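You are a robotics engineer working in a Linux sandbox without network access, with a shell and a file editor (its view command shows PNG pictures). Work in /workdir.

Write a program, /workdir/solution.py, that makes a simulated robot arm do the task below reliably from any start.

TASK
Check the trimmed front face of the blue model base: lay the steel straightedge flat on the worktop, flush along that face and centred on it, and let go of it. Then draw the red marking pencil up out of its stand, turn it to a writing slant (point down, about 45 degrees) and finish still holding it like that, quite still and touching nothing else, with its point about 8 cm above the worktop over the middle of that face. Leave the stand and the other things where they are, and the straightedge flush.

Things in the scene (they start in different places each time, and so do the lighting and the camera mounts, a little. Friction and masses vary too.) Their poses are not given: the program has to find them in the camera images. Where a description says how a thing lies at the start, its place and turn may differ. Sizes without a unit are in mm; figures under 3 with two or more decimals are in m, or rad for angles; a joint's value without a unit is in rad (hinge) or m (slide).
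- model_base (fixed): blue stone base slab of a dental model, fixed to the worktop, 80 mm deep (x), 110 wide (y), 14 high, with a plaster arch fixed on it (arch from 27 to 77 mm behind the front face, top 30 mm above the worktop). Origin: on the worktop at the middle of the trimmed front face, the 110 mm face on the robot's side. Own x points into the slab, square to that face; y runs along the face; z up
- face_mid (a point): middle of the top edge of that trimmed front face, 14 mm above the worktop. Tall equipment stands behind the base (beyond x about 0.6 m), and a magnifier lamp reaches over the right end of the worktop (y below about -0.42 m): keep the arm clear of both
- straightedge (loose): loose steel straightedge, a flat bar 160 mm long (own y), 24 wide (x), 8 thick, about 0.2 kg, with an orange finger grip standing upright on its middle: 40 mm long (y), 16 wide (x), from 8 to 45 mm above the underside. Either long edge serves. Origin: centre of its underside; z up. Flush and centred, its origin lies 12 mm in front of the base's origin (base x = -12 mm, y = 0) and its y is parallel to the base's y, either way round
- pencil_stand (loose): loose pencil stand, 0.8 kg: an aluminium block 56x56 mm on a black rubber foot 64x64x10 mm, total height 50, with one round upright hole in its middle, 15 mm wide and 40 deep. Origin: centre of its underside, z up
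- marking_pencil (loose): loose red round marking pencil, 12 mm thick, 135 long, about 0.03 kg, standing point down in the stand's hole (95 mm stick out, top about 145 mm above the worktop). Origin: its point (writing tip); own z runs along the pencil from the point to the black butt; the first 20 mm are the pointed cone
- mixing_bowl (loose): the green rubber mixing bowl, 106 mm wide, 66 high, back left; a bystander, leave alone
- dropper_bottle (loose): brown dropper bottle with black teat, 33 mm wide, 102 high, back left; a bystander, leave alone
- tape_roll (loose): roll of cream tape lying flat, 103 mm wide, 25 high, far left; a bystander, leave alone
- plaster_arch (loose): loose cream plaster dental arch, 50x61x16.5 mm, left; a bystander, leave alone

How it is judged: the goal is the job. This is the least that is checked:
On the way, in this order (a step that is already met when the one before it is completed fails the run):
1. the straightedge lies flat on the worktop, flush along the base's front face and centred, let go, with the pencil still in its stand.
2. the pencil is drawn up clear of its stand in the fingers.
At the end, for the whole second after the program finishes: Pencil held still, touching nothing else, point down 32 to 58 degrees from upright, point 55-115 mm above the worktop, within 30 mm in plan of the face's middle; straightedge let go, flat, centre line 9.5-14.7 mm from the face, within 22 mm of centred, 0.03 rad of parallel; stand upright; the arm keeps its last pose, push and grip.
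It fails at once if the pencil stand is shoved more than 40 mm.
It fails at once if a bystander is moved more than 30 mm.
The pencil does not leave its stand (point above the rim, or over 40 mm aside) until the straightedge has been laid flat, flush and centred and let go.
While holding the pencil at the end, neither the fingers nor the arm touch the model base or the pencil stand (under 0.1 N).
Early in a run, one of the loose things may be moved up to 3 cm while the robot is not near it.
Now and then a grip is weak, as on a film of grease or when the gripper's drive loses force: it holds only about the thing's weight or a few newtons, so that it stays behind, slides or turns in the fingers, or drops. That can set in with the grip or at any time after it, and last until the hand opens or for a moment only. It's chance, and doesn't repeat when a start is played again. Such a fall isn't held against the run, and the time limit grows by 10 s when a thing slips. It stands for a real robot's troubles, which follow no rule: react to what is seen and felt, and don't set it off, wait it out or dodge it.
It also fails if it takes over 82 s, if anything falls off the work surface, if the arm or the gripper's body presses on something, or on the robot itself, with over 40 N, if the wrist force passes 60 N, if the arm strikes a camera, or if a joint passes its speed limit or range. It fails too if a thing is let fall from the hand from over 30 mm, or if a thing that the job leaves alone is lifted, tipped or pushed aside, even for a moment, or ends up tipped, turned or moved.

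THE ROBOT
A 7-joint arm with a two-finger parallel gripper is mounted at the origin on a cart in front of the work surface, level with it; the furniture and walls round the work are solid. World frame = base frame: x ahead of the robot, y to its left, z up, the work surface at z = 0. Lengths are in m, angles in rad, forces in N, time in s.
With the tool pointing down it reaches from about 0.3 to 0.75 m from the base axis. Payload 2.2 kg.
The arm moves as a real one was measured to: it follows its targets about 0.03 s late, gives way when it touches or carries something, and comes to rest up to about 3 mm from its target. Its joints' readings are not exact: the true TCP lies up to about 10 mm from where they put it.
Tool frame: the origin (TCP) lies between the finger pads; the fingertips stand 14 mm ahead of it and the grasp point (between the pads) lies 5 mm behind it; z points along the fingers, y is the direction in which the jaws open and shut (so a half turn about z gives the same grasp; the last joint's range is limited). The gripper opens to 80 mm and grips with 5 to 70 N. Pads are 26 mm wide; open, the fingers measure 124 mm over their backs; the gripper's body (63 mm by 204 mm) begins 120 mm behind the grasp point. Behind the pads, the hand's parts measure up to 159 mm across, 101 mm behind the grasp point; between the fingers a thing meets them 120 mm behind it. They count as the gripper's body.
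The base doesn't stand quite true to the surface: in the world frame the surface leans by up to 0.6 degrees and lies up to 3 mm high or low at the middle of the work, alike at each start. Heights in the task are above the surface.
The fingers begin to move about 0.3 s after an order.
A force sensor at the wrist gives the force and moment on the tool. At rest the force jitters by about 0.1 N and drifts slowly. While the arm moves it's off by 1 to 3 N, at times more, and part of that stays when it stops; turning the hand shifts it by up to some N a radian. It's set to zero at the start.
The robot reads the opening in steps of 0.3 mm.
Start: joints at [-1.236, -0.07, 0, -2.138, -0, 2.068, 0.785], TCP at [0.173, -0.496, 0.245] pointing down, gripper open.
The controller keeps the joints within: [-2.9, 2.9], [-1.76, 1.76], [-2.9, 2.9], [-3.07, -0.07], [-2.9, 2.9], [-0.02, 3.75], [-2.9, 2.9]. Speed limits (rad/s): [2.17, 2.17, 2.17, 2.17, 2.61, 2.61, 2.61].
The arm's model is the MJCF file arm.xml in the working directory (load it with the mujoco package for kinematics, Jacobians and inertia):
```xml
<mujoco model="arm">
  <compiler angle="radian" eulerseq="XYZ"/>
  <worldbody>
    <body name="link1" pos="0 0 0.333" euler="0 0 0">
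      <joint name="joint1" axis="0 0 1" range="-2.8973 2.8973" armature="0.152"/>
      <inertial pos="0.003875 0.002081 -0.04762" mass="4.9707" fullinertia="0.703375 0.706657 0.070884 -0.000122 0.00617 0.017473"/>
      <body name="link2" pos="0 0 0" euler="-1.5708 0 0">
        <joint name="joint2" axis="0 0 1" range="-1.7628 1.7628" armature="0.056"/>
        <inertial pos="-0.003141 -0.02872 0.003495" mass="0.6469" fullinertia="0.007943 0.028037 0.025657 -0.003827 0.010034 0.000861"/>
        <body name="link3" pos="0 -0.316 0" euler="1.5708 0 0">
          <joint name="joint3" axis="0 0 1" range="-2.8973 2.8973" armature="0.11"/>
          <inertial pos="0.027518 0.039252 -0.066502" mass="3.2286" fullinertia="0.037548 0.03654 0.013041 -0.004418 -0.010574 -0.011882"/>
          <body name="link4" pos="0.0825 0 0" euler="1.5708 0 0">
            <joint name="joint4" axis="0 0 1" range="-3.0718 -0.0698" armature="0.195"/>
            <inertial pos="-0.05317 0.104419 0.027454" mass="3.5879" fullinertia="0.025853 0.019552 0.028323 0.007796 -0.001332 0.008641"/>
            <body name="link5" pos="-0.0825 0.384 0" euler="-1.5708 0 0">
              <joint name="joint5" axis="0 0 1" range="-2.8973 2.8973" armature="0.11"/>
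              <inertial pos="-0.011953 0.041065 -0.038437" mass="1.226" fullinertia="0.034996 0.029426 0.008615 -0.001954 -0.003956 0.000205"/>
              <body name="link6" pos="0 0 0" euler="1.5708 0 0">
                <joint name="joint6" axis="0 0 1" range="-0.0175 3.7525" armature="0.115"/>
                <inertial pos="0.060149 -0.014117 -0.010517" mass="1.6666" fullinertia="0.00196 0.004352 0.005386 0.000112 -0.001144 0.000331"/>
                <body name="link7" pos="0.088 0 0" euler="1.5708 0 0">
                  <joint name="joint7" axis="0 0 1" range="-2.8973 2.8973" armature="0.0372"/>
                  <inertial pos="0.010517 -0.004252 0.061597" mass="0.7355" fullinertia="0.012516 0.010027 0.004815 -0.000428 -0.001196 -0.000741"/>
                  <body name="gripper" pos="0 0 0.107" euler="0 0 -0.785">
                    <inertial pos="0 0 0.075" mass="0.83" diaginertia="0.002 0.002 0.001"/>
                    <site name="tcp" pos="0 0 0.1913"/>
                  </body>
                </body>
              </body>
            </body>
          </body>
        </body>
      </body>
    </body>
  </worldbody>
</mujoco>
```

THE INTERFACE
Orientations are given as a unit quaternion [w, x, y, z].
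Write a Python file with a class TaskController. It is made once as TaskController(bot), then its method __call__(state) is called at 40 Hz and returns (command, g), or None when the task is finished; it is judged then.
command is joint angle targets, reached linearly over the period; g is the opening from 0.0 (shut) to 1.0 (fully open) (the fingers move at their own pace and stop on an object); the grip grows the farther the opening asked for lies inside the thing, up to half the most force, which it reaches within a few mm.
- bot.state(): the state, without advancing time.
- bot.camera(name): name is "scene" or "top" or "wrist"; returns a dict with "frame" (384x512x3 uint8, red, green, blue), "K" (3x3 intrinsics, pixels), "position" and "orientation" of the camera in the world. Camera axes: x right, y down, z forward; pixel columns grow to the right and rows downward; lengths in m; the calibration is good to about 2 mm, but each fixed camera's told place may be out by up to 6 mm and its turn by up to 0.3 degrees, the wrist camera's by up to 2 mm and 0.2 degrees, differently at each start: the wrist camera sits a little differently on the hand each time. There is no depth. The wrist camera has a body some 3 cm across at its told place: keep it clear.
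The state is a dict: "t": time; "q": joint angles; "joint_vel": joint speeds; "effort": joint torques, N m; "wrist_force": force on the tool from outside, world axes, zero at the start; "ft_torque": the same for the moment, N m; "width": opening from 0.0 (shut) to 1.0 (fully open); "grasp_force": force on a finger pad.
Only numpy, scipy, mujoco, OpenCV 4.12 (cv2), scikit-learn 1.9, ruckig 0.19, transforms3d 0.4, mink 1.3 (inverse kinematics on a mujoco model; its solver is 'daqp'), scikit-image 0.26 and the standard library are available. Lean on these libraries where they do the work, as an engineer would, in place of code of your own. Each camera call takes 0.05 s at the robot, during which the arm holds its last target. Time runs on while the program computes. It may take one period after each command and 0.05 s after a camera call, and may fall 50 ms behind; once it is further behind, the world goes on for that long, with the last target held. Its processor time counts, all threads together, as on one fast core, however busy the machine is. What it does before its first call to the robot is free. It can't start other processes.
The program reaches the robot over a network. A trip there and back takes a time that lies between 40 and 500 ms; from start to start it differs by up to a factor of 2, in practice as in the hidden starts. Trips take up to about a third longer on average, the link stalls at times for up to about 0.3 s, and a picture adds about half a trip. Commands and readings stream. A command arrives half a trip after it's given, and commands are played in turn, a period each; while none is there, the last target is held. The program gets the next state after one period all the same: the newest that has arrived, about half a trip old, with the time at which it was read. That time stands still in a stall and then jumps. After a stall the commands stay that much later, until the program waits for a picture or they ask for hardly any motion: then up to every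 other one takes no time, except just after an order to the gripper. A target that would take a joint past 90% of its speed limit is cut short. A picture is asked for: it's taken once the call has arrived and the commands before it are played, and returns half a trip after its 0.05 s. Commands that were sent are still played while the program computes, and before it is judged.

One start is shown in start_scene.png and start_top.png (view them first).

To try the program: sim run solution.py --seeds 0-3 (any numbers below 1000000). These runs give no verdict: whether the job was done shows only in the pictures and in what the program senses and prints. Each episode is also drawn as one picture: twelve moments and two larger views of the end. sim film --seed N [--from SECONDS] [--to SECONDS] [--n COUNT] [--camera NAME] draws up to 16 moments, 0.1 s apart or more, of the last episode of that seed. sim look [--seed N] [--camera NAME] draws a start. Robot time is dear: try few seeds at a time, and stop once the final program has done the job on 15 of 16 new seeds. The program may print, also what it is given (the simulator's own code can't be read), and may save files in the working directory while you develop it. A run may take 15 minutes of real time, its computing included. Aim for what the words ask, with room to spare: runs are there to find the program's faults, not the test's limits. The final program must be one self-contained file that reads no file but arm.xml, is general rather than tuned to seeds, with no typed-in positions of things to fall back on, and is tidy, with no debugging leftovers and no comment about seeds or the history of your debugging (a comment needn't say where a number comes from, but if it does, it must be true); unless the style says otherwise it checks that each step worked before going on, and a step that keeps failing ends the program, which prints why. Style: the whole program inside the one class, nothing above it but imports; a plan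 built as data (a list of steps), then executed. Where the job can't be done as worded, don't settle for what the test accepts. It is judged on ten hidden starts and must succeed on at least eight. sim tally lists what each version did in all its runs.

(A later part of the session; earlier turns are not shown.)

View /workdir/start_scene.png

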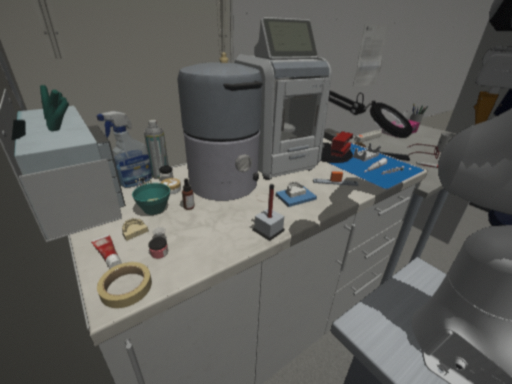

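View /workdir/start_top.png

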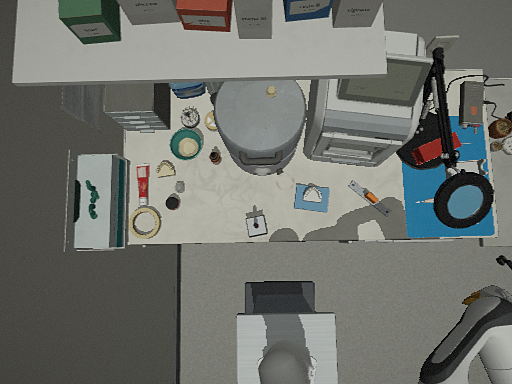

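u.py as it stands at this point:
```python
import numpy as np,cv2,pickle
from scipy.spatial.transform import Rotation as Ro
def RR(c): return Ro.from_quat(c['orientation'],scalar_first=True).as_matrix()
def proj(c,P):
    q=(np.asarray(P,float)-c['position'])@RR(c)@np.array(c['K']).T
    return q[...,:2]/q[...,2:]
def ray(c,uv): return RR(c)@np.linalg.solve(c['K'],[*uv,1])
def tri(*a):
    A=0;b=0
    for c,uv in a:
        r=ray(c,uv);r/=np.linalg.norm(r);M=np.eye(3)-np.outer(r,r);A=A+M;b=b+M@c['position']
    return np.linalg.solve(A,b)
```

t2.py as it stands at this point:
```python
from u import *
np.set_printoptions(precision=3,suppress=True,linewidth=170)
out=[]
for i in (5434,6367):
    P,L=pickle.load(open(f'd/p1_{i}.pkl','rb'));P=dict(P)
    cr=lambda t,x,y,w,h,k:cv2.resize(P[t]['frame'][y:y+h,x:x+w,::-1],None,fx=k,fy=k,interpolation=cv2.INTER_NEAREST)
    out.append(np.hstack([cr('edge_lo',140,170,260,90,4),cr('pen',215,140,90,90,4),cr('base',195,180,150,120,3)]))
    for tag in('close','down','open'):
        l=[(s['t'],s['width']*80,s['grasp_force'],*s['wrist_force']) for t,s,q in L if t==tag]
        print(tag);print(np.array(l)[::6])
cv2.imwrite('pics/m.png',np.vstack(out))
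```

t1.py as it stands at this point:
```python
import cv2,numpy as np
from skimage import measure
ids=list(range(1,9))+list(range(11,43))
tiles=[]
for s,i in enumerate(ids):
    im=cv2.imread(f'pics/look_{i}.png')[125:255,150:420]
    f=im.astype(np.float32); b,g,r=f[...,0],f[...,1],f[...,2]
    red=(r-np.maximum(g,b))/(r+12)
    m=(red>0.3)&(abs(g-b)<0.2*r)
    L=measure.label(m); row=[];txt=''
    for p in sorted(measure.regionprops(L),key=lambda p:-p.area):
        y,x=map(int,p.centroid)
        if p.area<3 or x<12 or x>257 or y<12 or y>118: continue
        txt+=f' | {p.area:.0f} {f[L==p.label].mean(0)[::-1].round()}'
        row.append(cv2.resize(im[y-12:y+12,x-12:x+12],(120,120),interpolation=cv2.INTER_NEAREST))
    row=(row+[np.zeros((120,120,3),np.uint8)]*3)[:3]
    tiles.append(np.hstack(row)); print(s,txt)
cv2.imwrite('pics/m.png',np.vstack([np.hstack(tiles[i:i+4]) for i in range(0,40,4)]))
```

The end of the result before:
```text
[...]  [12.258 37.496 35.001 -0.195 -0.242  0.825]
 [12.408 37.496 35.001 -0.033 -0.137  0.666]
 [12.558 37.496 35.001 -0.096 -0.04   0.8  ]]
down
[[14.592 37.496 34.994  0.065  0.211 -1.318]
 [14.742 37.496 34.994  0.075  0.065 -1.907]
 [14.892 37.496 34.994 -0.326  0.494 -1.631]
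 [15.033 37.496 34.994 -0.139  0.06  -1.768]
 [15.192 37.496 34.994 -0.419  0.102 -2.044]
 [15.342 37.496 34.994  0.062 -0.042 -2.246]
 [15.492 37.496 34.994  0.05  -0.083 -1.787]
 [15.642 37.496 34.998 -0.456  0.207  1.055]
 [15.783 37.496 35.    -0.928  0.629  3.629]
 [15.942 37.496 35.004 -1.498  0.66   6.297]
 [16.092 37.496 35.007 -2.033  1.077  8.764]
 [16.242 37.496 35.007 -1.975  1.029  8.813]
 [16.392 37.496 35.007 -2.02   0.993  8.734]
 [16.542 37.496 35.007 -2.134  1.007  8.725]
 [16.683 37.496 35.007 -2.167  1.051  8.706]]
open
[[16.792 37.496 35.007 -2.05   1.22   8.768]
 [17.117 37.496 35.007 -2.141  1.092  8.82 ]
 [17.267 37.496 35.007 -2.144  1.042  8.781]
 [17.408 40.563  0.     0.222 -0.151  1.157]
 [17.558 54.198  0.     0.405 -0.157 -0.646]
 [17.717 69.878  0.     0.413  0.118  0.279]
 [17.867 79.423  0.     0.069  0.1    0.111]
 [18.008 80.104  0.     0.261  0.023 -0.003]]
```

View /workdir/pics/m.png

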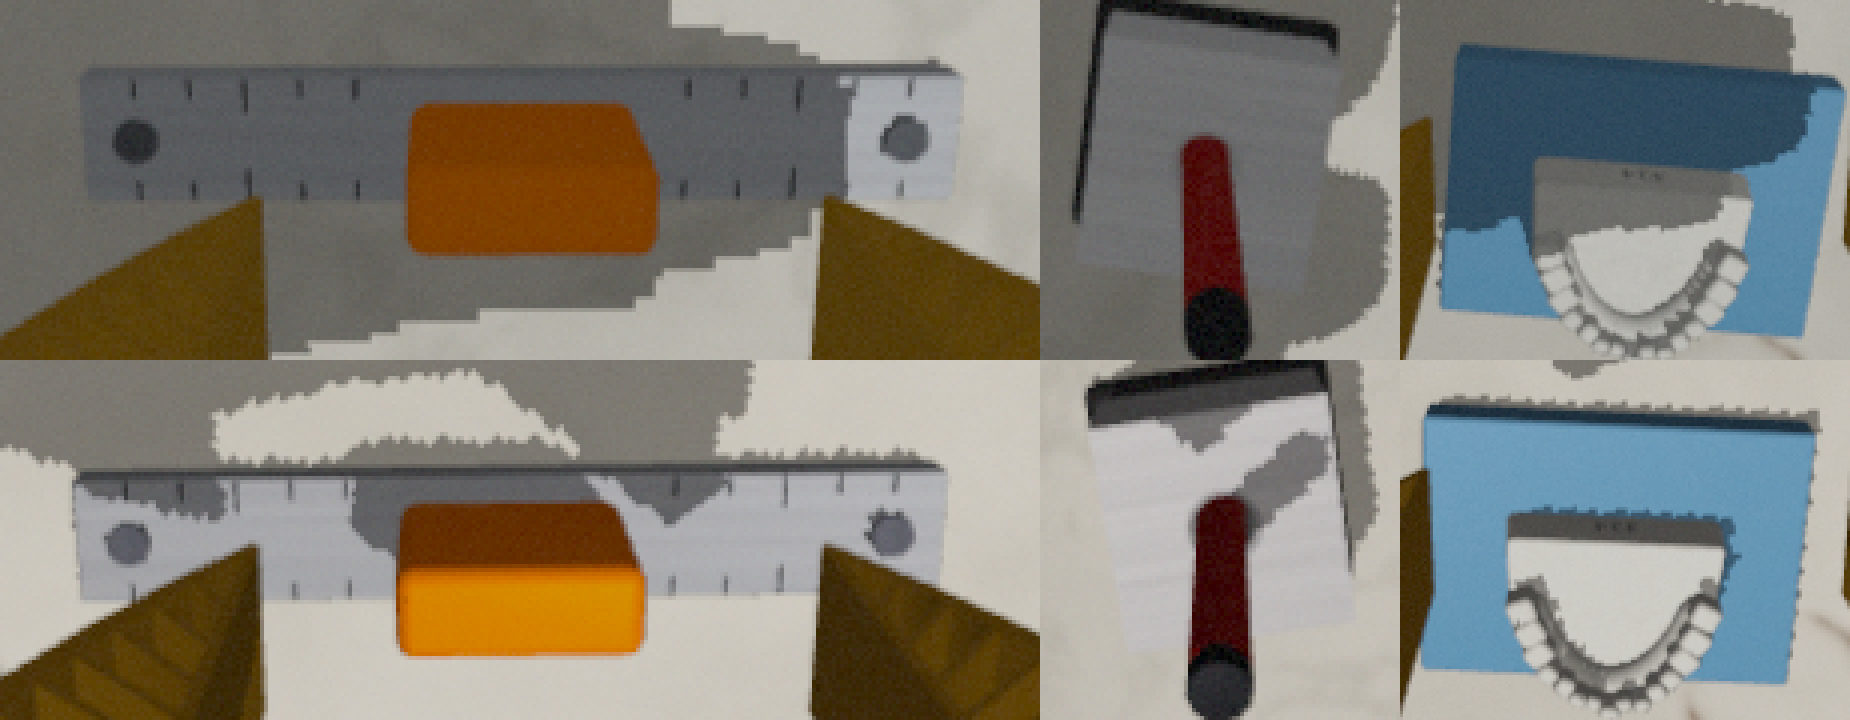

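```bash
cd /workdir; cat > solution.py <<'E'
import itertools

import cv2
import mink
import mujoco
import numpy as np
from ruckig import InputParameter, Ruckig, Trajectory
from scipy import ndimage
from scipy.interpolate import CubicSpline
from scipy.optimize import least_squares
from scipy.spatial.transform import Rotation
from skimage import measure


class TaskController:
    """Lays the straightedge flush on the model base, then holds the pencil slanted above it.

    The top camera finds things roughly, the wrist camera measures them from close by, and the
    wrist force finds the worktop and the face. Poses are 4x4 matrices; units are m, rad, N, s.
    Whatever moves the robot is a generator that yields one command per period.
    """

    class Fault(Exception):
        """A step's check failed."""

    PERIOD = 0.025
    MAX_FAILURES = 4
    OPEN, SHUT = 1.0, 0.0
    STROKE = 0.080
    FIRM_GRIP = 20.0

    BAR_GRIP_HEIGHT = 0.032     # TCP above the straightedge's underside
    BAR_STANDOFF = 0.012        # gap to the face where the straightedge is first set down
    PENCIL_LENGTH = 0.135
    PENCIL_GRIP = 0.080         # TCP from the pencil's point
    SLANT = np.radians(45)
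    POINT_HEIGHT = 0.080

    # Collision shapes: (type, half sizes, centre), the robot's in the frame of the named body.
    ROBOT_SHAPES = [
        ("link4", "sphere", [0.085], [0, 0, 0]),
        ("link5", "capsule", [0.060, 0.09], [0, 0.010, -0.210]),
        ("link5", "capsule", [0.050, 0.05], [0, 0.080, -0.050]),
        ("link6", "capsule", [0.055, 0.02], [0, 0, -0.010]),
        ("link7", "capsule", [0.048, 0.06], [0, 0, 0]),
        ("gripper", "box", [0.032, 0.102, 0.034], [0, 0, 0.033]),
        ("gripper", "box", [0.022, 0.080, 0.012], [0, 0, 0.078]),
        ("gripper", "sphere", [0.022], [0.080, -0.0135, 0.0215]),
    ]
    FINGER_SHAPE = ("gripper", "box", [0.013, 0.062, 0.057], [0, 0, 0.148])
    KEEP_OUT = {
        "worktop": ("box", [0.4, 0.8, 0.05], [0.78, 0, -0.05]),
        "pot": ("cylinder", [0.122, 0.21], [0.733, 0.06, 0.21]),
        "pot handle": ("box", [0.03, 0.06, 0.02], [0.612, 0.062, 0.35]),
        "pot dial": ("box", [0.02, 0.05, 0.055], [0.608, 0.045, 0.115]),
        "furnace": ("box", [0.14, 0.14, 0.26], [0.765, -0.215, 0.26]),
        "lamp": ("box", [0.25, 0.12, 0.14], [0.65, -0.54, 0.14]),
        "left clutter": ("box", [0.2, 0.1, 0.025], [0.58, 0.43, 0.025]),
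        "back clutter": ("box", [0.1, 0.25, 0.13], [0.85, 0.4, 0.13]),
        "own column": ("cylinder", [0.12, 0.21], [0, 0, 0.21]),
    }
    THING_SHAPES = {
        "base": [("box", [0.040, 0.055, 0.007], [0.040, 0, 0.007]),
                 ("box", [0.025, 0.031, 0.015], [0.052, 0, 0.015])],
        "bar": [("box", [0.012, 0.080, 0.004], [0, 0, 0.004]),
                ("box", [0.008, 0.020, 0.0225], [0, 0, 0.0225])],
        "stand": [("cylinder", [0.042, 0.025], [0, 0, 0.025])],
        "pencil": [("capsule", [0.006, 0.0615], [0, 0, 0.0675])],
        "bottle": [("cylinder", [0.025, 0.052], [0, 0, 0.052])],
        "bowl": [("cylinder", [0.058, 0.034], [0, 0, 0.034])],
    }

    def __init__(self, bot):
        self.bot = bot
        self.build_model()
        self.things = {}        # name -> pose in the world
        self.held = None        # (name, pose in the tool frame)
        self.grip = self.OPEN
        self.state = self.q = None
        self.plan = [
            # name, action, what to do when it fails, the step to go on from then
            ("survey", self.survey, [], "survey"),
            ("measure base", self.measure_base, [self.park], "survey"),
            ("sight straightedge", self.sight_bar, [self.refind_bar], "sight straightedge"),
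            ("lift straightedge", self.lift_bar, [self.put_back], "sight straightedge"),
            ("carry straightedge", self.carry_bar, [self.set_down_bar, self.refind_bar], "sight straightedge"),
            ("lay straightedge", self.lay_bar, [self.release], "sight straightedge"),
            ("check straightedge", self.check_bar, [], "sight straightedge"),
            ("sight pencil", self.sight_pencil, [self.refind_pencil], "sight pencil"),
            ("draw pencil", self.draw_pencil, [self.put_back], "sight pencil"),
            ("slant pencil", self.slant_pencil, [self.return_pencil], "sight pencil"),
        ]
        self.commands = self.execute()

    def __call__(self, state):
        self.state = state
        if self.q is None:
            self.q = np.array(state["q"])
        return next(self.commands, None)

    def execute(self):
        names = [step[0] for step in self.plan]
        failures = dict.fromkeys(names, 0)
        index = 0
        while index < len(self.plan):
            name, action, remedies, resume = self.plan[index]
            try:
                yield from action()
                index += 1
                continue
            except self.Fault as fault:
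                print(f"{self.state['t']:.1f} s: '{name}' failed: {fault}")
            failures[name] += 1
            try:
                self.require(failures[name] < self.MAX_FAILURES, "it keeps failing")
                for remedy in remedies:
                    yield from remedy()
            except self.Fault as fault:
                print(f"Giving up at '{name}': {fault}")
                return
            index = names.index(resume)
        print(f"{self.state['t']:.1f} s: done")

    def require(self, condition, reason):
        if not condition:
            raise self.Fault(reason)

    # ------------------------------------------------------------------ steps

    def survey(self):
        yield from self.wait(0.05)
        view = self.picture("top")
        self.things["base"] = self.spot_base(view)
        self.things["bar"] = self.spot_bar(view)
        self.things.update(self.spot_pencil(view))
        self.things.update(self.spot_bystanders(view))

    def measure_base(self):
        above = self.things["base"] @ self.pose([0, 0, 0.16])
        options = [above @ self.hand(turn, lean) for turn in (0, np.pi) for lean in (0, 0.25, -0.25)]
        yield from self.travel(self.choose([(tool, 0) for tool in options], "look at the base")[1])
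        view = yield from self.look()
        self.things["base"] = self.locate_base(view)

    def sight_bar(self):
        yield from self.sight("bar", self.bar_grasps, self.locate_bar, 0.09)

    def lift_bar(self):
        yield from self.take("bar", 0.040, 0.02)

    def carry_bar(self):
        ahead = self.pose([-self.BAR_STANDOFF, 0, 0.035])
        tools = [self.things["base"] @ ahead @ spot @ np.linalg.inv(self.held[1]) for spot in self.flush_poses()]
        yield from self.travel(self.choose([(tool, 0) for tool in tools], "lay the straightedge")[1])
        yield from self.settle()
        self.require(self.holding(), "the straightedge dropped")

    def lay_bar(self):
        inward, up = self.things["base"][:3, 0], np.array([0, 0, 1.0])
        yield from self.shift(-0.027 * up, 0.08)
        landed = yield from self.press(-up, 0.016, 4.0)
        self.require(landed, "the worktop was not felt")
        touched = yield from self.press(inward, self.BAR_STANDOFF + 0.010, 5.0)
        self.require(touched, "the face was not felt")
        yield from self.release()

    def check_bar(self):
        view = yield from self.look()
        bar = self.things["bar"] = self.locate_bar(view)
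        offset = np.linalg.inv(self.locate_base(view, behind=bar)) @ bar
        gap, along, skew = -offset[0, 3] - 0.012, offset[1, 3], np.arcsin(offset[0, 1])
        report = f"gap {gap * 1e3:.1f} mm, off centre {along * 1e3:.1f} mm, skew {skew:.3f} rad"
        self.require(abs(gap) < 0.0018 and abs(along) < 0.010 and abs(skew) < 0.018 and offset[2, 2] > 0.99, report)
        print(f"{self.state['t']:.1f} s: straightedge flush: {report}")

    def sight_pencil(self):
        yield from self.sight("pencil", self.pencil_grasps, self.locate_pencil, 0.11)

    def draw_pencil(self):
        yield from self.take("pencil", 0.012, 0.065)

    def slant_pencil(self):
        """Aims the pencil, and aims again from its new seat if it has shifted in the fingers."""
        for _ in range(3):
            yield from self.travel(self.choose(self.writing_poses(), "slant the pencil")[1])
            yield from self.wait(0.4)
            slip = yield from self.measure_slip()
            if slip < 0.003:
                return
        raise self.Fault("the pencil keeps sliding in the fingers")

    # ------------------------------------------------------------------ remedies

    def park(self):
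        """Draws the hand back out of the top camera's view of the worktop."""
        side = np.clip(self.tool()[1, 3], -0.2, 0.2)
        options = [(self.pose([0.29, side, 0.26]) @ self.hand(turn), 0) for turn in (np.pi / 2, np.pi, -np.pi / 2)]
        yield from self.travel(self.choose(options, "park")[1])

    def refind_bar(self):
        yield from self.park()
        self.things["bar"] = self.spot_bar(self.picture("top"))

    def refind_pencil(self):
        yield from self.park()
        self.things.update(self.spot_pencil(self.picture("top")))

    def put_back(self):
        """Lowers whatever is still in the fingers to where it was taken from, and lets go."""
        if self.holding():
            way = self.grasp[:3, 3] - self.tool()[:3, 3]
            if np.linalg.norm(way) > 0.001:
                yield from self.press(self.unit(way), np.linalg.norm(way), 4.0, speed=0.025)
        yield from self.release()

    def set_down_bar(self):
        if self.holding():
            yield from self.press(np.array([0, 0, -1.0]), self.tool()[2, 3] - 0.022, 4.0, speed=0.025)
        yield from self.release()

    def return_pencil(self):
        if self.holding():
            seat = self.taken_from @ np.linalg.inv(self.held[1])
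            above = self.pose([0, 0, 0.065]) @ seat
            yield from self.travel(self.choose([(above, 0)], "return the pencil")[1])
            self.grasp = seat
        if self.holding():
            yield from self.put_back()
        else:
            yield from self.release()
            yield from self.refind_pencil()

    # ------------------------------------------------------------------ handling

    def sight(self, name, grasps, locate, standoff):
        """Hovers in line with a grasp of the thing and measures it, until the two agree."""
        back = self.pose([0, 0, -standoff])
        _, q = self.choose(grasps(), f"grasp the {name}", back, touch=name)
        for _ in range(4):
            yield from self.travel(q)
            view = yield from self.look()
            self.things[name] = locate(view)
            self.grasp, q = self.choose(grasps(), f"grasp the {name}", back, touch=name)
            distance, angle = self.apart(self.grasp @ back, self.tool())
            if distance < 0.012 and angle < 0.2:
                yield from self.line(self.grasp @ back, 0.1)
                return
        raise self.Fault(f"the measurements of the {name} do not settle")

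    def take(self, name, thickness, rise):
        """Closes on the sighted thing, lifts it and checks that it came along."""
        self.taken_from = self.things[name]
        yield from self.line(self.grasp @ self.pose([0, 0, -0.012]), 0.12)
        blocked = yield from self.press(self.grasp[:3, 2], 0.012, 6.0, speed=0.04)
        if blocked:
            yield from self.shift(-0.0015 * self.grasp[:3, 2], 0.02)
        yield from self.set_grip(self.SHUT)
        self.held = (name, self.seat_between_pads(name))
        width, force = self.state["width"] * self.STROKE, self.state["grasp_force"]
        self.require(abs(width - thickness) < 0.006, f"the fingers closed to {width * 1e3:.0f} mm")
        self.require(force > self.FIRM_GRIP, f"the grip is only {force:.0f} N")
        yield from self.shift([0, 0, rise], 0.08)
        slip = yield from self.measure_slip()
        self.require(slip < 0.004, f"the {name} slid {slip * 1e3:.0f} mm in the fingers")
        self.require(self.state["grasp_force"] > self.FIRM_GRIP, "the grip has gone weak")

    def seat_between_pads(self, name):
        """The thing's pose in the tool frame once the closing pads have centred and squared it."""
        seat = np.linalg.inv(self.tool(self.state["q"])) @ self.things[name]
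        if name == "bar":
            side = seat[:3, 1]
            squared = np.array([0, np.sign(side[1]), 0])
        else:
            side = seat[:3, 2]
            squared = side * [1, 0, 1]
        seat = self.pose(turn=Rotation.align_vectors([squared], [side])[0].as_rotvec()) @ seat
        seat[1, 3] = 0
        return seat

    def measure_slip(self):
        """Updates the held thing's seat from a wrist picture and returns how far it has moved."""
        view = yield from self.look()
        name, before = self.held
        self.require(self.holding(), f"the {name} is no longer in the fingers")
        after = np.linalg.inv(view["tool"]) @ self.locate_held(view)
        self.held = (name, after)
        return self.apart(before, after)[0]

    def holding(self):
        return self.held is not None and self.state["width"] * self.STROKE > 0.005

    def release(self):
        """Opens the fingers and backs away along them."""
        if self.holding():
            self.things[self.held[0]] = self.tool(self.state["q"]) @ self.held[1]
        yield from self.set_grip(self.OPEN)
        self.held = None
        if self.tool()[2, 3] < 0.19:
            yield from self.line(self.tool() @ self.pose([0, 0, -0.11]), 0.18)

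    def flush_poses(self):
        """The straightedge's two flush poses in the base's frame."""
        return [self.pose([-0.012, 0, 0], [0, 0, turn]) for turn in (0, np.pi)]

    def bar_grasps(self):
        """Grasps on the ends of the finger grip, priced by their lean and the room left for laying."""
        options = []
        for turn, lean in itertools.product((0, np.pi), (0, 0.3, -0.3, 0.6, -0.6)):
            grasp = self.pose([0, 0, self.BAR_GRIP_HEIGHT]) @ self.hand(turn, lean)
            laying = min(self.rate(self.things["base"] @ spot @ grasp, ("bar", "base"))[0] for spot in self.flush_poses())
            options.append((self.things["bar"] @ grasp, laying + 2 * abs(lean)))
        return options

    def pencil_grasps(self):
        """Grasps along a standing pencil, or across one that has fallen."""
        pencil = self.things["pencil"]
        middle = (pencil @ [0, 0, self.PENCIL_GRIP, 1])[:3]
        if self.standing(pencil):
            return [(self.pose(middle) @ self.hand(turn, lean), 2 * abs(lean))
                    for turn in np.arange(12) * np.pi / 6 for lean in (0, 0.35, -0.35)]
        heading = np.arctan2(pencil[1, 2], pencil[0, 2])
        return [(self.pose(middle + [0, 0, 0.0095]) @ self.hand(heading + turn), 0) for turn in (0, np.pi)]

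    def writing_poses(self):
        """Tool poses that slant the pencil over the face, cheaper when it rests on the lower finger."""
        point = self.things["base"] @ self.pose([0, 0, self.POINT_HEIGHT])
        seat = self.held[1].copy()
        seat[:3, :3] = Rotation.align_vectors([seat[:3, 2], [0, 1, 0]], [[0, 0, 1], [0, 1, 0]], [np.inf, 1])[0].as_matrix()
        options = []
        for heading, spin in itertools.product(np.radians(np.arange(60, 301, 30)), np.arange(4) * np.pi / 2):
            pencil = point @ self.pose(turn=Rotation.from_euler("ZYZ", [heading, self.SLANT, spin]).as_rotvec())
            tool = pencil @ np.linalg.inv(seat)
            if tool[2, 2] < -0.6:
                options.append((tool, 1.5 * (1 - abs(tool[2, 1]) / np.sin(self.SLANT))))
        return options

    @staticmethod
    def standing(pencil):
        return pencil[2, 2] > 0.8

    # ------------------------------------------------------------------ motion

    def wait(self, seconds):
        for _ in range(round(seconds / self.PERIOD)):
            yield self.q, self.grip

    def settle(self):
        """Waits until the delayed readings show the arm at rest at its target."""
        for tick in range(80):
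            yield self.q, self.grip
            arrived = np.abs(self.state["q"] - self.q).max() < 0.02
            if tick >= 3 and arrived and np.abs(self.state["joint_vel"]).max() < 0.015:
                return

    def sync(self):
        """A picture is taken only after all commands have been played, so the state is then fresh."""
        yield from self.wait(0.1)
        self.picture("wrist")
        yield from self.wait(0.05)

    def set_grip(self, opening):
        self.grip = opening
        yield from self.wait(0.4)
        yield from self.sync()
        widths = []
        for _ in range(100):
            yield self.q, self.grip
            widths.append((self.state["t"], self.state["width"]))
            earlier = [width for t, width in widths if t < self.state["t"] - 0.15]
            if opening == self.OPEN:
                if self.state["width"] > 0.95:
                    return
            elif earlier and self.state["width"] < 0.9 and abs(earlier[-1] - self.state["width"]) < 0.005:
                return
        raise self.Fault("the fingers do not respond")

    def follow(self, path, speed):
        """Runs smoothly through joint waypoints, with the TCP no faster than the given speed."""
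        path = np.array(path)
        points = np.array([self.tool(q)[:3, 3] for q in path])
        joint_time = (np.abs(np.diff(path, axis=0)) / [1.1, 1.1, 1.1, 1.1, 1.4, 1.4, 1.8]).max(axis=1)
        tool_time = np.linalg.norm(np.diff(points, axis=0), axis=1) / speed
        knots = np.r_[0, np.cumsum(np.maximum(joint_time, tool_time) + 1e-4)]
        spline = CubicSpline(knots, path)
        request, profile = InputParameter(1), Trajectory(1)
        request.target_position = [knots[-1]]
        request.max_velocity, request.max_acceleration, request.max_jerk = [1.0], [3.0], [20.0]
        Ruckig(1).calculate(request, profile)
        for t in np.arange(1, profile.duration / self.PERIOD + 1) * self.PERIOD:
            self.q = spline(profile.at_time(min(t, profile.duration))[0][0])
            yield self.q, self.grip

    def line(self, tool, speed):
        goal = self.solve(tool, self.q)
        self.require(goal is not None, "a straight move leaves the arm's reach")
        yield from self.follow(self.leg(self.q, goal), speed)

    def shift(self, offset, speed):
        yield from self.line(self.pose(offset) @ self.tool(), speed)

    def travel(self, goal):
        for path in self.route(goal):
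            yield from self.follow(path, 0.25 if self.held else 0.45)
            if self.held and not self.holding():
                return

    def press(self, direction, reach, force, speed=0.012):
        """Creeps along a direction until the force is felt, then eases to a light touch."""
        yield from self.settle()
        start, zero = self.tool(), self.state["wrist_force"] @ direction
        lag = (start[:3, 3] - self.tool(self.state["q"])[:3, 3]) @ direction
        steps = np.linspace(0, reach, int(reach / speed / self.PERIOD) + 2)
        history = []
        for tick in range(len(steps) + 60):
            q = self.solve(self.pose(direction * steps[min(tick, len(steps) - 1)]) @ start, self.q)
            self.require(q is not None, "a guarded move leaves the arm's reach")
            self.q = q
            yield self.q, self.grip
            history.append(zero - self.state["wrist_force"] @ direction)
            reached = (self.tool(self.state["q"])[:3, 3] - start[:3, 3]) @ direction
            if min(history[-3:]) > force and tick > 3:
                yield from self.line(self.pose(direction * (reached + lag + 0.001)) @ start, 0.03)
                return True
            if tick > len(steps) and reached + lag > reach - 0.0015:
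                break
        return False

    # ------------------------------------------------------------------ planning

    def build_model(self):
        spec = mujoco.MjSpec.from_file("arm.xml")
        order = itertools.count()

        def add(body, kind, size, centre):
            name = f"shape{next(order)}"
            body.add_geom(name=name, type=getattr(mujoco.mjtGeom, f"mjGEOM_{kind.upper()}"),
                          size=(size + [0, 0])[:3], pos=centre)
            return name

        shapes = {name: [add(spec.worldbody, *shape)] for name, shape in self.KEEP_OUT.items()}
        shapes.update({name: [add(spec.worldbody, *shape) for shape in parts] for name, parts in self.THING_SHAPES.items()})
        shapes["arm"] = [add(spec.body(body), *shape) for body, *shape in self.ROBOT_SHAPES]
        shapes["fingers"] = [add(spec.body(self.FINGER_SHAPE[0]), *self.FINGER_SHAPE[1:])]
        self.model = spec.compile()
        self.geoms = {name: [self.model.geom(geom).id for geom in geoms] for name, geoms in shapes.items()}
        self.data = mujoco.MjData(self.model)
        self.ik = mink.Configuration(self.model)
        self.ik_task = mink.FrameTask("tcp", "site", position_cost=1.0, orientation_cost=0.3)
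        self.ik_limits = [mink.ConfigurationLimit(self.model, min_distance_from_limits=0.06)]

    def tool(self, q=None):
        """The TCP's pose at the given joint angles, or at the last commanded ones."""
        self.data.qpos[:] = self.q if q is None else q
        mujoco.mj_kinematics(self.model, self.data)
        pose = np.eye(4)
        pose[:3, :3], pose[:3, 3] = self.data.site_xmat[0].reshape(3, 3), self.data.site_xpos[0]
        return pose

    def solve(self, tool, seed=None):
        """Inverse kinematics from a seed, by default an elbow-up posture facing the pose."""
        if seed is None:
            wrist = tool @ [0, 0, -0.3, 1]
            seed = np.array([np.arctan2(wrist[1], wrist[0]), 0.1, 0, -2.1, 0, 2.2, 0])
            rest = self.tool(seed)[:3, :3].T @ tool[:3, :3]
            seed[6] = np.clip(np.arctan2(rest[1, 0] - rest[0, 1], rest[0, 0] + rest[1, 1]), -2.8, 2.8)
        self.ik.update(seed)
        self.ik_task.set_target(mink.SE3.from_matrix(tool))
        for _ in range(14):
            if np.abs(self.ik_task.compute_error(self.ik)).max() < 2e-5:
                return self.ik.q.copy()
            step = mink.solve_ik(self.ik, [self.ik_task], 1.0, "daqp", damping=1e-4, limits=self.ik_limits)
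            self.ik.integrate_inplace(step / max(1.0, np.abs(step).max() / 0.6), 1.0)
        return None

    def clearance(self, q, touch=()):
        """Least distance, up to 5 cm, from the robot and its load to the scene.

        The fingers and the load may come close to the worktop and to the things named in touch.
        """
        tool = self.tool(q)
        poses, load = dict(self.things), self.held[0] if self.held else None
        if load:
            poses[load] = tool @ self.held[1]
        for name, pose in poses.items():
            for geom in self.geoms[name]:
                self.data.geom_xpos[geom] = pose[:3, :3] @ self.model.geom_pos[geom] + pose[:3, 3]
                self.data.geom_xmat[geom] = pose[:3, :3].ravel()
        scene = [name for name in [*self.KEEP_OUT, *poses] if name != load]
        far = [geom for name in scene for geom in self.geoms[name]]
        near = [geom for name in scene if name not in ("worktop", *touch) for geom in self.geoms[name]]
        pairs = itertools.chain(itertools.product(self.geoms["arm"][:2], set(far) - set(self.geoms["own column"])),
                                itertools.product(self.geoms["arm"][2:], far),
                                itertools.product(self.geoms["fingers"] + self.geoms.get(load, []), near))
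        return min(mujoco.mj_geomDistance(self.model, self.data, a, b, 0.05, None) for a, b in pairs)

    def rate(self, tool, touch=(), seed=None):
        """(cost, joint angles) of a tool pose: tight clearance and joints near their limits cost more."""
        q = self.solve(tool, seed)
        gap = -1 if q is None else self.clearance(q, touch)
        if gap < 0.003:
            return np.inf, None
        spare = np.minimum(q - self.model.jnt_range[:, 0], self.model.jnt_range[:, 1] - q).min()
        return 150 * max(0, 0.028 - gap) + 10 * max(0, 0.25 - spare), q

    def choose(self, options, purpose, back=None, touch=None):
        """The cheapest of (tool pose, extra cost), with joint angles for it or for its approach pose."""
        touch = {"bar": ("bar", "base"), "pencil": ("pencil", "stand"), None: ()}[touch]
        best = (np.inf, None, None)
        for tool, extra in sorted(options, key=lambda option: option[1]):
            if extra >= best[0]:
                break
            cost, q = self.rate(tool, touch)
            if q is not None and back is not None:
                more, q = self.rate(tool @ back, touch, q)
                cost += more
            if q is not None:
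                cost += extra + 0.4 * np.abs(q - self.q).max()
                best = min(best, (cost, tool, q), key=lambda rated: rated[0])
        self.require(best[1] is not None, f"there is no room to {purpose}")
        return best[1:]

    def leg(self, start, goal):
        """Joint waypoints of a straight TCP move; the hand turns the way its last joint has to."""
        first, last = self.tool(start), self.tool(goal)
        turn = Rotation.from_matrix(last[:3, :3] @ first[:3, :3].T)
        matrix = turn.as_matrix()
        yaw = np.arctan2(matrix[1, 0] - matrix[0, 1], matrix[0, 0] + matrix[1, 1])
        yaw += 2 * np.pi * np.round(((goal - start) @ [1, 0, 1, 0, 0, 0, -1] - yaw) / (2 * np.pi))
        tilt = (Rotation.from_rotvec([0, 0, -yaw]) * turn).as_rotvec()
        way = last[:3, 3] - first[:3, 3]
        count = int(max(np.linalg.norm(way) / 0.025, np.abs(goal - start).max() / 0.2)) + 3
        path = [start]
        for share in np.linspace(0, 1, count)[1:-1]:
            tool = self.pose(turn=[0, 0, share * yaw]) @ self.pose(turn=share * tilt) @ first
            tool[:3, 3] = first[:3, 3] + share * way
            path.append(self.solve(tool, start + share * (goal - start)))
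            self.require(path[-1] is not None, "a straight move leaves the arm's reach")
        return path + [goal]

    def route(self, goal):
        """Legs to the goal: direct if that is clear, else raised, else also drawn back towards the robot."""
        ends = (self.q, goal)
        points = [self.tool(q)[:3, 3] for q in ends]
        low, high = sorted(point[2] for point in points)
        wanted = min(0.025, min(self.clearance(q) for q in ends) - 0.002)
        if self.held:
            detours = [(high, None), (high, 0.46), (high + 0.05, None), (high + 0.10, None), (high + 0.10, 0.44), (high + 0.16, 0.42)]
        else:
            detours = [(low, None), (high, None), (max(high, 0.21), None), (max(high, 0.21), 0.44), (max(high, 0.28), 0.38)]
        best = (-np.inf, None)
        for height, limit in detours:
            vias = []
            for q, point in zip(ends, points):
                raised = np.array([0, 0, max(0, height - point[2])])
                drawn = raised + [min(0, limit - point[0]) if limit else 0, 0, 0]
                vias.append([self.solve(self.pose(offset) @ self.tool(q), q) for offset in (raised, drawn)])
            stops = [self.q, *vias[0], *vias[1][::-1], goal]
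            if any(q is None for q in stops):
                continue
            try:
                legs = [self.leg(a, b) for a, b in zip(stops, stops[1:]) if np.abs(a - b).max() > 1e-3]
            except self.Fault:
                continue
            gap = min((self.clearance(q) for path in legs for q in path[1:]), default=np.inf)
            if gap >= wanted:
                return legs
            best = max(best, (gap, legs), key=lambda rated: rated[0])
        self.require(best[0] > 0.003, "there is no clear path")
        return best[1]

    # ------------------------------------------------------------------ geometry

    @staticmethod
    def pose(place=(0, 0, 0), turn=(0, 0, 0)):
        pose = np.eye(4)
        pose[:3, :3], pose[:3, 3] = cv2.Rodrigues(np.array(turn, float))[0], place
        return pose

    def hand(self, turn, lean=0.0):
        """A hand pointing down, turned about the vertical and leant about its jaw axis."""
        return self.pose(turn=[0, 0, turn]) @ self.pose(turn=[np.pi, 0, 0]) @ self.pose(turn=[0, lean, 0])

    @staticmethod
    def unit(vector):
        return vector / np.linalg.norm(vector)

    @staticmethod
    def apart(a, b):
        return np.linalg.norm(a[:3, 3] - b[:3, 3]), Rotation.from_matrix(a[:3, :3].T @ b[:3, :3]).magnitude()

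    @staticmethod
    def corners(xs, ys, zs):
        return np.array(list(itertools.product(xs, ys, zs)), float)

    @staticmethod
    def rings(*levels):
        """Points on circles round the z axis, one circle for each (radius, z)."""
        angles = np.arange(16) * np.pi / 8
        return np.vstack([np.c_[r * np.cos(angles), r * np.sin(angles), np.full(16, z)] for r, z in levels])

    @staticmethod
    def project(view, points, pose=np.eye(4)):
        matrix = view["K"] @ (np.linalg.inv(view["pose"]) @ pose)[:3]
        image = points @ matrix[:, :3].T + matrix[:, 3]
        return image[..., :2] / image[..., 2:]

    @staticmethod
    def on_level(view, pixels, height):
        rays = np.c_[pixels, np.ones(len(pixels))] @ (view["pose"][:3, :3] @ np.linalg.inv(view["K"])).T
        return view["pose"][:3, 3] + rays * (height - view["pose"][2, 3]) / rays[:, 2:]

    # ------------------------------------------------------------------ pictures

    def picture(self, camera):
        shot = self.bot.camera(camera)
        self.state = self.bot.state()
        turn = Rotation.from_quat(shot["orientation"], scalar_first=True).as_rotvec()
        return {"rgb": shot["frame"].astype(np.float32), "K": np.array(shot["K"]),
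                "pose": self.pose(shot["position"], turn), "tool": self.tool(self.state["q"]),
                "width": self.state["width"] * self.STROKE}

    def look(self):
        yield from self.wait(0.25)
        return self.picture("wrist")

    @staticmethod
    def tint(view, colour):
        """How strongly each pixel has the colour, largely regardless of shadow."""
        r, g, b = cv2.split(cv2.GaussianBlur(view["rgb"], (0, 0), 0.6))
        if colour == "blue":
            return np.minimum(b - r, 4 * (b - 0.88 * g)) / (b + r + 10)
        if colour == "green":
            return np.minimum(g - r, 4 * (g - b)) / (g + r + 10)
        if colour == "orange":
            return np.minimum(r - b, np.minimum(4 * (r - g), 6 * (g - b))) / (r + b + 40)
        return (r - g - 2 * np.abs(g - b)) / (r + g + 20)

    @staticmethod
    def sample(image, pixels):
        return ndimage.map_coordinates(image, [pixels[..., 1], pixels[..., 0]], order=1, mode="nearest")

    def patches(self, view, mask, height, least=8):
        """The mask's patches on the worktop, as rectangles at the given height."""
        found = []
        for region in measure.regionprops(measure.label(mask)):
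            if region.area < least:
                continue
            points = self.on_level(view, region.coords[:, ::-1], height)
            centre, size, angle = cv2.minAreaRect(points[:, :2].astype(np.float32) * 1e3)
            x, y = np.array(centre) / 1e3
            if 0.37 < x < 0.76 and abs(y) < 0.43:
                across = np.radians(angle + (90 if size[0] > size[1] else 0))
                found.append({"centre": np.array([x, y, 0]), "size": np.sort(size) / 1e3, "points": points,
                              "across": (across + np.pi / 2) % np.pi - np.pi / 2, "pixels": region.coords})
        return found

    def best_patch(self, view, mask, height, size, what):
        found = self.patches(view, mask, height)
        misfits = [np.abs(np.log((patch["size"] + 0.003) / size)).sum() for patch in found]
        self.require(found and min(misfits) < 1.2, f"the {what} is not to be seen")
        return found[int(np.argmin(misfits))]

    # ------------------------------------------------------------------ rough finding, top camera

    def spot_base(self, view):
        patch = self.best_patch(view, self.tint(view, "blue") > 0.08, 0.012, [0.080, 0.110], "base")
        return self.pose(patch["centre"], [0, 0, patch["across"]]) @ self.pose([-0.040, 0, 0])

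    def spot_bar(self, view):
        patch = self.best_patch(view, self.tint(view, "orange") > 0.25, 0.035, [0.019, 0.043], "straightedge")
        return self.pose(patch["centre"], [0, 0, patch["across"]])

    def spot_pencil(self, view):
        """The pencil where it lies, or else as a thin, dark, reddish upright on a light top."""
        red = self.tint(view, "red")
        for patch in self.patches(view, red > 0.12, 0.006):
            if 0.085 < patch["size"][1] < 0.145 and patch["size"][0] < 0.02 and patch["centre"][1] > -0.4:
                return {"pencil": self.lying_pencil(patch, 1)}
        grid = self.corners(np.arange(0.39, 0.70, 0.003), np.arange(-0.39, 0.36, 0.003), [0])[:, None]
        shaft = self.project(view, grid + self.corners([0], [0], np.linspace(0.055, 0.135, 6)))
        top = self.project(view, grid + self.rings((0.015, 0.05)))
        light = np.log(view["rgb"].mean(axis=2) + 20)
        contrast = np.percentile(self.sample(light, top), 35, axis=1) - self.sample(light, shaft).max(axis=1)
        score = np.maximum(contrast, 0) * (self.sample(red, shaft).clip(0).mean(axis=1) + 0.005)
        self.require(score.max() > 0.008, "the pencil is not to be seen")
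        place = grid[score.argmax(), 0]
        return {"stand": self.pose(place), "pencil": self.pose(place + [0, 0, 0.010])}

    def lying_pencil(self, patch, sense):
        level = self.pose(patch["centre"] + [0, 0, 0.006], [0, 0, patch["across"]])
        return level @ self.pose(turn=[sense * np.pi / 2, 0, 0]) @ self.pose([0, 0, -0.072])

    def spot_bystanders(self, view):
        """The two bystanders that are tall enough to be in the way."""
        found = {}
        bowls = [patch for patch in self.patches(view, self.tint(view, "green") > 0.1, 0.06) if patch["size"][1] > 0.07]
        if bowls:
            found["bowl"] = self.pose(max(bowls, key=lambda patch: patch["size"][0])["centre"])
        grey = view["rgb"].mean(axis=2)
        dark = grey < 0.62 * cv2.morphologyEx(grey, cv2.MORPH_CLOSE, np.ones((21, 21)))
        dark = cv2.morphologyEx(dark.astype(np.uint8), cv2.MORPH_OPEN, cv2.getStructuringElement(cv2.MORPH_ELLIPSE, (7, 7)))
        brown = (view["rgb"][..., 0] - view["rgb"][..., 1]) / (grey + 20)
        bottles = [(brown[tuple(patch["pixels"].T)].mean(), patch["centre"]) for patch in self.patches(view, dark, 0.05)
                   if patch["size"][1] < 0.07 and patch["centre"][1] > 0
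                   and all(np.linalg.norm(patch["centre"] - self.things[name][:3, 3]) > 0.04 for name in ("stand", "bar"))]
        if bottles:
            found["bottle"] = self.pose(max(bottles, key=lambda bottle: bottle[0])[1])
        return found

    # ------------------------------------------------------------------ measuring, wrist camera

    def cover(self, view, solids, margin):
        """Mask of the pixels within a margin of convex solids, each given as (points, pose)."""
        mask = np.zeros(view["rgb"].shape[:2], np.uint8)
        for points, pose in solids:
            cv2.fillConvexPoly(mask, cv2.convexHull(self.project(view, points, pose).round().astype(np.int32)), 1)
        return cv2.dilate(mask, np.ones((2 * margin + 1,) * 2)) > 0

    def finger_cover(self, view):
        half = view["width"] / 2
        finger = np.vstack([self.corners([-0.013, 0.013], [half, half + 0.002], [0.014]),
                            self.corners([-0.014, 0.014], [half, half + 0.045], [-0.09])])
        return self.cover(view, [(finger * [1, side, 1], view["tool"]) for side in (1, -1)], 7)

    def outline(self, view, colour, level, expected, hidden, what):
        """The coloured patch nearest an expected point, and its edge to a fraction of a pixel."""
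        tint = self.tint(view, colour)
        found = self.patches(view, (tint > level) & ~hidden, expected[2], least=120)
        found = [patch for patch in found if np.linalg.norm((patch["centre"] - expected)[:2]) < 0.07]
        self.require(found, f"the {what} is not in the wrist camera's view")
        patch = max(found, key=lambda patch: len(patch["pixels"]))
        inside = np.zeros(tint.shape, np.uint8)
        inside[tuple(patch["pixels"].T)] = 1
        nearby = cv2.dilate(inside, np.ones((5, 5))) > 0
        half = 0.5 * np.median(tint[inside > 0])
        edge = np.vstack(measure.find_contours(np.where(nearby, tint, 0), half))[:, ::-1]
        edge = edge[self.sample(cv2.dilate(hidden.astype(np.float32), np.ones((3, 3))), edge) == 0]
        self.require(len(edge) > 30, f"too little of the {what} is in view")
        return patch, edge

    def beyond(self, view, pixels, solid, pose):
        """Signed distance of pixels from the silhouette of a convex solid."""
        projected = self.project(view, solid, pose)
        hull = projected[cv2.convexHull(projected.astype(np.float32), returnPoints=False)[:, 0]]
        sides = np.roll(hull, -1, axis=0) - hull
        normals = sides[:, ::-1] * [1, -1] / (np.linalg.norm(sides, axis=1, keepdims=True) + 1e-9)
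        return (pixels @ normals.T - (hull * normals).sum(axis=1)).max(axis=1)

    def fit(self, misfit, guess, spread, frame=None, marks=None):
        """Robust pose fit to an outline; returns the pose and the share of the outline it explains.

        spread says how far the pose may be from the guess, as shifts and turns in the frame.
        """
        frame = self.pose(guess[:3, 3]) if frame is None else frame
        local, spread = np.linalg.inv(frame) @ guess, np.array(spread)

        def pose(x):
            return frame @ self.pose(*np.split(x * spread, 2)) @ local

        def residuals(x, scale):
            errors = misfit(pose(x))
            robust = np.sign(errors) * scale * np.sqrt(np.log1p((errors / scale) ** 2))
            return np.r_[robust * 15 / np.sqrt(len(errors)), x, marks(pose(x)) if marks else []]

        x = np.zeros(6)
        for scale in (4.0, 0.7):
            x = least_squares(residuals, x, args=(scale,), max_nfev=15, ftol=1e-3).x
        return pose(x), np.mean(np.abs(misfit(pose(x))) < 1.5)

    def locate_base(self, view, behind=None):
        guess, hidden = self.things["base"], self.finger_cover(view)
        if behind is not None:
            hidden |= self.cover(view, [(self.corners([-0.012, 0.012], [-0.08, 0.08], [0, 0.008]), behind),
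                                        (self.grip_solid(), behind)], 4)
        _, edge = self.outline(view, "blue", 0.12, (guess @ [0.04, 0, 0.014, 1])[:3], hidden, "base")
        arch = self.cover(view, [(self.corners([0.02, 0.085], [-0.038, 0.038], [0.014, 0.03]), guess)], 3)
        edge = edge[self.sample(arch.astype(np.float32), edge) == 0]
        slab = self.corners([0, 0.080], [-0.055, 0.055], [0, 0.014])
        pose, share = self.fit(lambda pose: self.beyond(view, edge, slab, pose), guess, [0.02, 0.02, 0.01, 0.002, 0.002, 0.1])
        self.require(share > 0.6, "the blue patch does not match the base")
        return pose

    def grip_solid(self):
        """The straightedge's finger grip, with its rounded edges."""
        rounding = 0.0025
        core = self.corners([rounding - 0.008, 0.008 - rounding], [rounding - 0.020, 0.020 - rounding], [0.008, 0.045 - rounding])
        ball = np.array([self.unit(way) for way in self.corners([-1, 0, 1], [-1, 0, 1], [0, 1]) if way.any()])
        return (core[:, None] + rounding * ball).reshape(-1, 3)

    def locate_bar(self, view):
        """Fits the finger grip's outline, then refines with the dark dots at the bar's ends."""
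        hidden, solid = self.finger_cover(view), self.grip_solid()
        patch, edge = self.outline(view, "orange", 0.3, self.things["bar"][:3, 3] * [1, 1, 0] + [0, 0, 0.027], hidden, "straightedge")

        def misfit(pose):
            return self.beyond(view, edge, solid, pose)

        level = patch["centre"] + [0, 0, self.things["base"][2, 3]]
        for turn, tilt in ((0, 0.003), (np.pi / 2, 0.003), (0, 0.2)):
            spread = [0.02, 0.02, 0.004 + 0.05 * tilt, tilt, tilt, 0.5]
            pose, share = self.fit(misfit, self.pose(level, [0, 0, patch["across"] + turn]), spread)
            dots = self.corners([0], [-0.070, 0.070], [0.008])
            seen = [(dot, self.find_dot(view, pose, dot, hidden)) for dot in dots]
            seen = [(dot, pixel) for dot, pixel in seen if pixel is not None]
            if seen:
                dots, pixels = map(np.array, zip(*seen))
                pose, share = self.fit(misfit, pose, spread, marks=lambda pose: 8 * (self.project(view, dots, pose) - pixels).ravel())
                if share > 0.6:
                    return pose
        raise self.Fault("the orange patch does not match the straightedge")

    def find_dot(self, view, bar, dot, hidden):
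        """The pixel near the expected dot that is darker than its rim all round, if there is one."""
        span = np.arange(-0.009, 0.0091, 0.0004)
        centres = dot + self.corners(span, span, [0])
        light = np.log(view["rgb"].mean(axis=2) + 5)
        inner, outer = (self.sample(light, self.project(view, centres[:, None] + self.rings((radius, 0)), bar))
                        for radius in (0.003, 0.005))
        score = np.clip(outer - inner, -0.1, 0.35).mean(axis=1)
        weights = np.maximum(score - 0.85 * score.max(), 0) * (np.linalg.norm(centres - centres[score.argmax()], axis=1) < 0.003)
        if score.max() < 0.2:
            return None
        pixel = self.project(view, weights @ centres / weights.sum(), bar)
        return None if self.sample(hidden.astype(np.float32), pixel[None])[0] else pixel

    def pencil_misfit(self, view, edge, start):
        """Misfit of the outline of the red paint, which runs from start to the black butt."""
        paint, butt = self.rings((0.006, start), (0.006, 0.129)), self.rings((0.006, 0.129), (0.006, self.PENCIL_LENGTH))
        return lambda pose: np.maximum(self.beyond(view, edge, paint, pose), -self.beyond(view, edge, butt, pose))

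    def locate_pencil(self, view):
        guess, level = self.things["pencil"], self.things["base"][2, 3]
        middle = (guess @ [0, 0, 0.080, 1])[:3]
        patch, edge = self.outline(view, "red", 0.15, middle, self.finger_cover(view), "pencil")
        if self.standing(guess):
            guess = self.pose(patch["centre"] + [0, 0, level + 0.010])
            pose, share = self.fit(self.pencil_misfit(view, edge, 0.037), guess, [0.02, 0.02, 0.002, 0.05, 0.05, 1e-3],
                                   guess @ self.pose([0, 0, 0.080]))
            self.things["stand"] = self.pose((pose @ [0, 0, 0.02, 1])[:3] * [1, 1, 0] + [0, 0, level])
        else:
            guess = self.pose([0, 0, level]) @ self.lying_pencil(patch, 1)
            pose, share = self.fit(self.pencil_misfit(view, edge, 0.020), guess, [0.02, 0.02, 0.005, 0.05, 0.05, 0.2],
                                   self.pose(patch["centre"]))
        self.require(share > 0.6, "the red patch does not match the pencil")
        return pose

    def locate_held(self, view):
        """The held thing's pose, given that it can only slide and turn in the plane of the pads."""
        name, seat = self.held
        guess = view["tool"] @ seat
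        if name == "bar":
            _, edge = self.outline(view, "orange", 0.3, view["tool"][:3, 3], self.finger_cover(view), "straightedge")
            solid = self.grip_solid()
            misfit, spread = lambda pose: self.beyond(view, edge, solid, pose), [0.001, 0.001, 0.01, 0.002, 0.02, 0.005]
        else:
            _, edge = self.outline(view, "red", 0.15, view["tool"][:3, 3], np.zeros(view["rgb"].shape[:2], bool), "pencil")
            misfit, spread = self.pencil_misfit(view, edge, 0.020), [0.001, 0.001, 0.01, 0.002, 0.1, 0.002]
        pose, share = self.fit(misfit, guess, spread, view["tool"])
        self.require(share > 0.3, f"the {name} is not where it should be in the fingers")
        return pose
E
cat > t3.py <<'E'
from u import *
import time,sys
from solution import TaskController as TC
np.set_printoptions(precision=4,suppress=True,linewidth=170)
s=TC(None)
def V(c,w=.08):
    T=np.eye(4);T[:3,:3]=RR(c);T[:3,3]=c['position'];v=dict(rgb=c['frame'].astype(np.float32),K=np.array(c['K']),pose=T,width=w)
    if 'tcp' in c: t=np.eye(4);t[:3,3],t[:3,:3]=c['tcp'];v['tool']=t
    return v
def d(T): return f"{T[:3,3]*1e3} yaw {np.arctan2(T[1,0],T[0,0]):.4f} z {T[:3,2]}"
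of=s.fit
def fit(*a,**k):
    r=of(*a,**k);print('     share %.2f'%r[1],end='');return r
s.fit=fit
if __name__=='__main__':
  for i in (5434,6367):
    P,L=pickle.load(open(f'd/p1_{i}.pkl','rb'));P=dict(P)
    v=V(P['top']);t=time.time();s.things=dict(base=s.spot_base(v),bar=s.spot_bar(v),**s.spot_pencil(v));s.things.update(s.spot_bystanders(v));print(time.time()-t)
    for k,T in s.things.items():print(k,d(T))
    for n,f,tags in (('base',s.locate_base,['base_hi','base','edge']),('bar',s.locate_bar,['base_hi','edge','edge_lo','edge_at','after']),('pencil',s.locate_pencil,['pen_far','pen'])):
        for tag in tags:
            t=time.time()
            try: T=f(V(P[tag]));print(n,tag,d(T),'%.2fs'%(time.time()-t));s.things[n]=T
            except s.Fault as e: print(n,tag,e)
  o=pickle.load(open('d/p0.pkl','rb'))['top'];tiles=[]
  for k,i in enumerate(list(range(1,9))+list(range(11,43))):
    im=cv2.imread(f'pics/look_{i}.png');c=dict(o,frame=im[...,::-1]);v=V(c)
    try:
        s.things=dict(base=s.spot_base(v),bar=s.spot_bar(v));s.things.update(s.spot_pencil(v));s.things.update(s.spot_bystanders(v))
    except s.Fault as e: print(k,e)
    im=cv2.resize(im[125:255,150:430],None,fx=1.7,fy=1.7)
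    f=lambda p,T:tuple(((s.project(v,np.array(p),T)-[150,125]+.5)*1.7).astype(int))
    for n,T in s.things.items():
        if n in('base','bar'):cv2.line(im,f([0,-.08,0],T),f([0,.08,0],T),(0,0,255))
        elif n!='pencil':cv2.circle(im,f([0,0,.05],T),14,dict(stand=(255,0,255),bottle=(0,255,255),bowl=(255,0,0))[n],2)
    tiles.append(im)
  cv2.imwrite('pics/m.png',np.vstack([np.hstack(tiles[i:i+4]) for i in range(0,40,4)]))
E
OMP_NUM_THREADS=1 python t3.py
```

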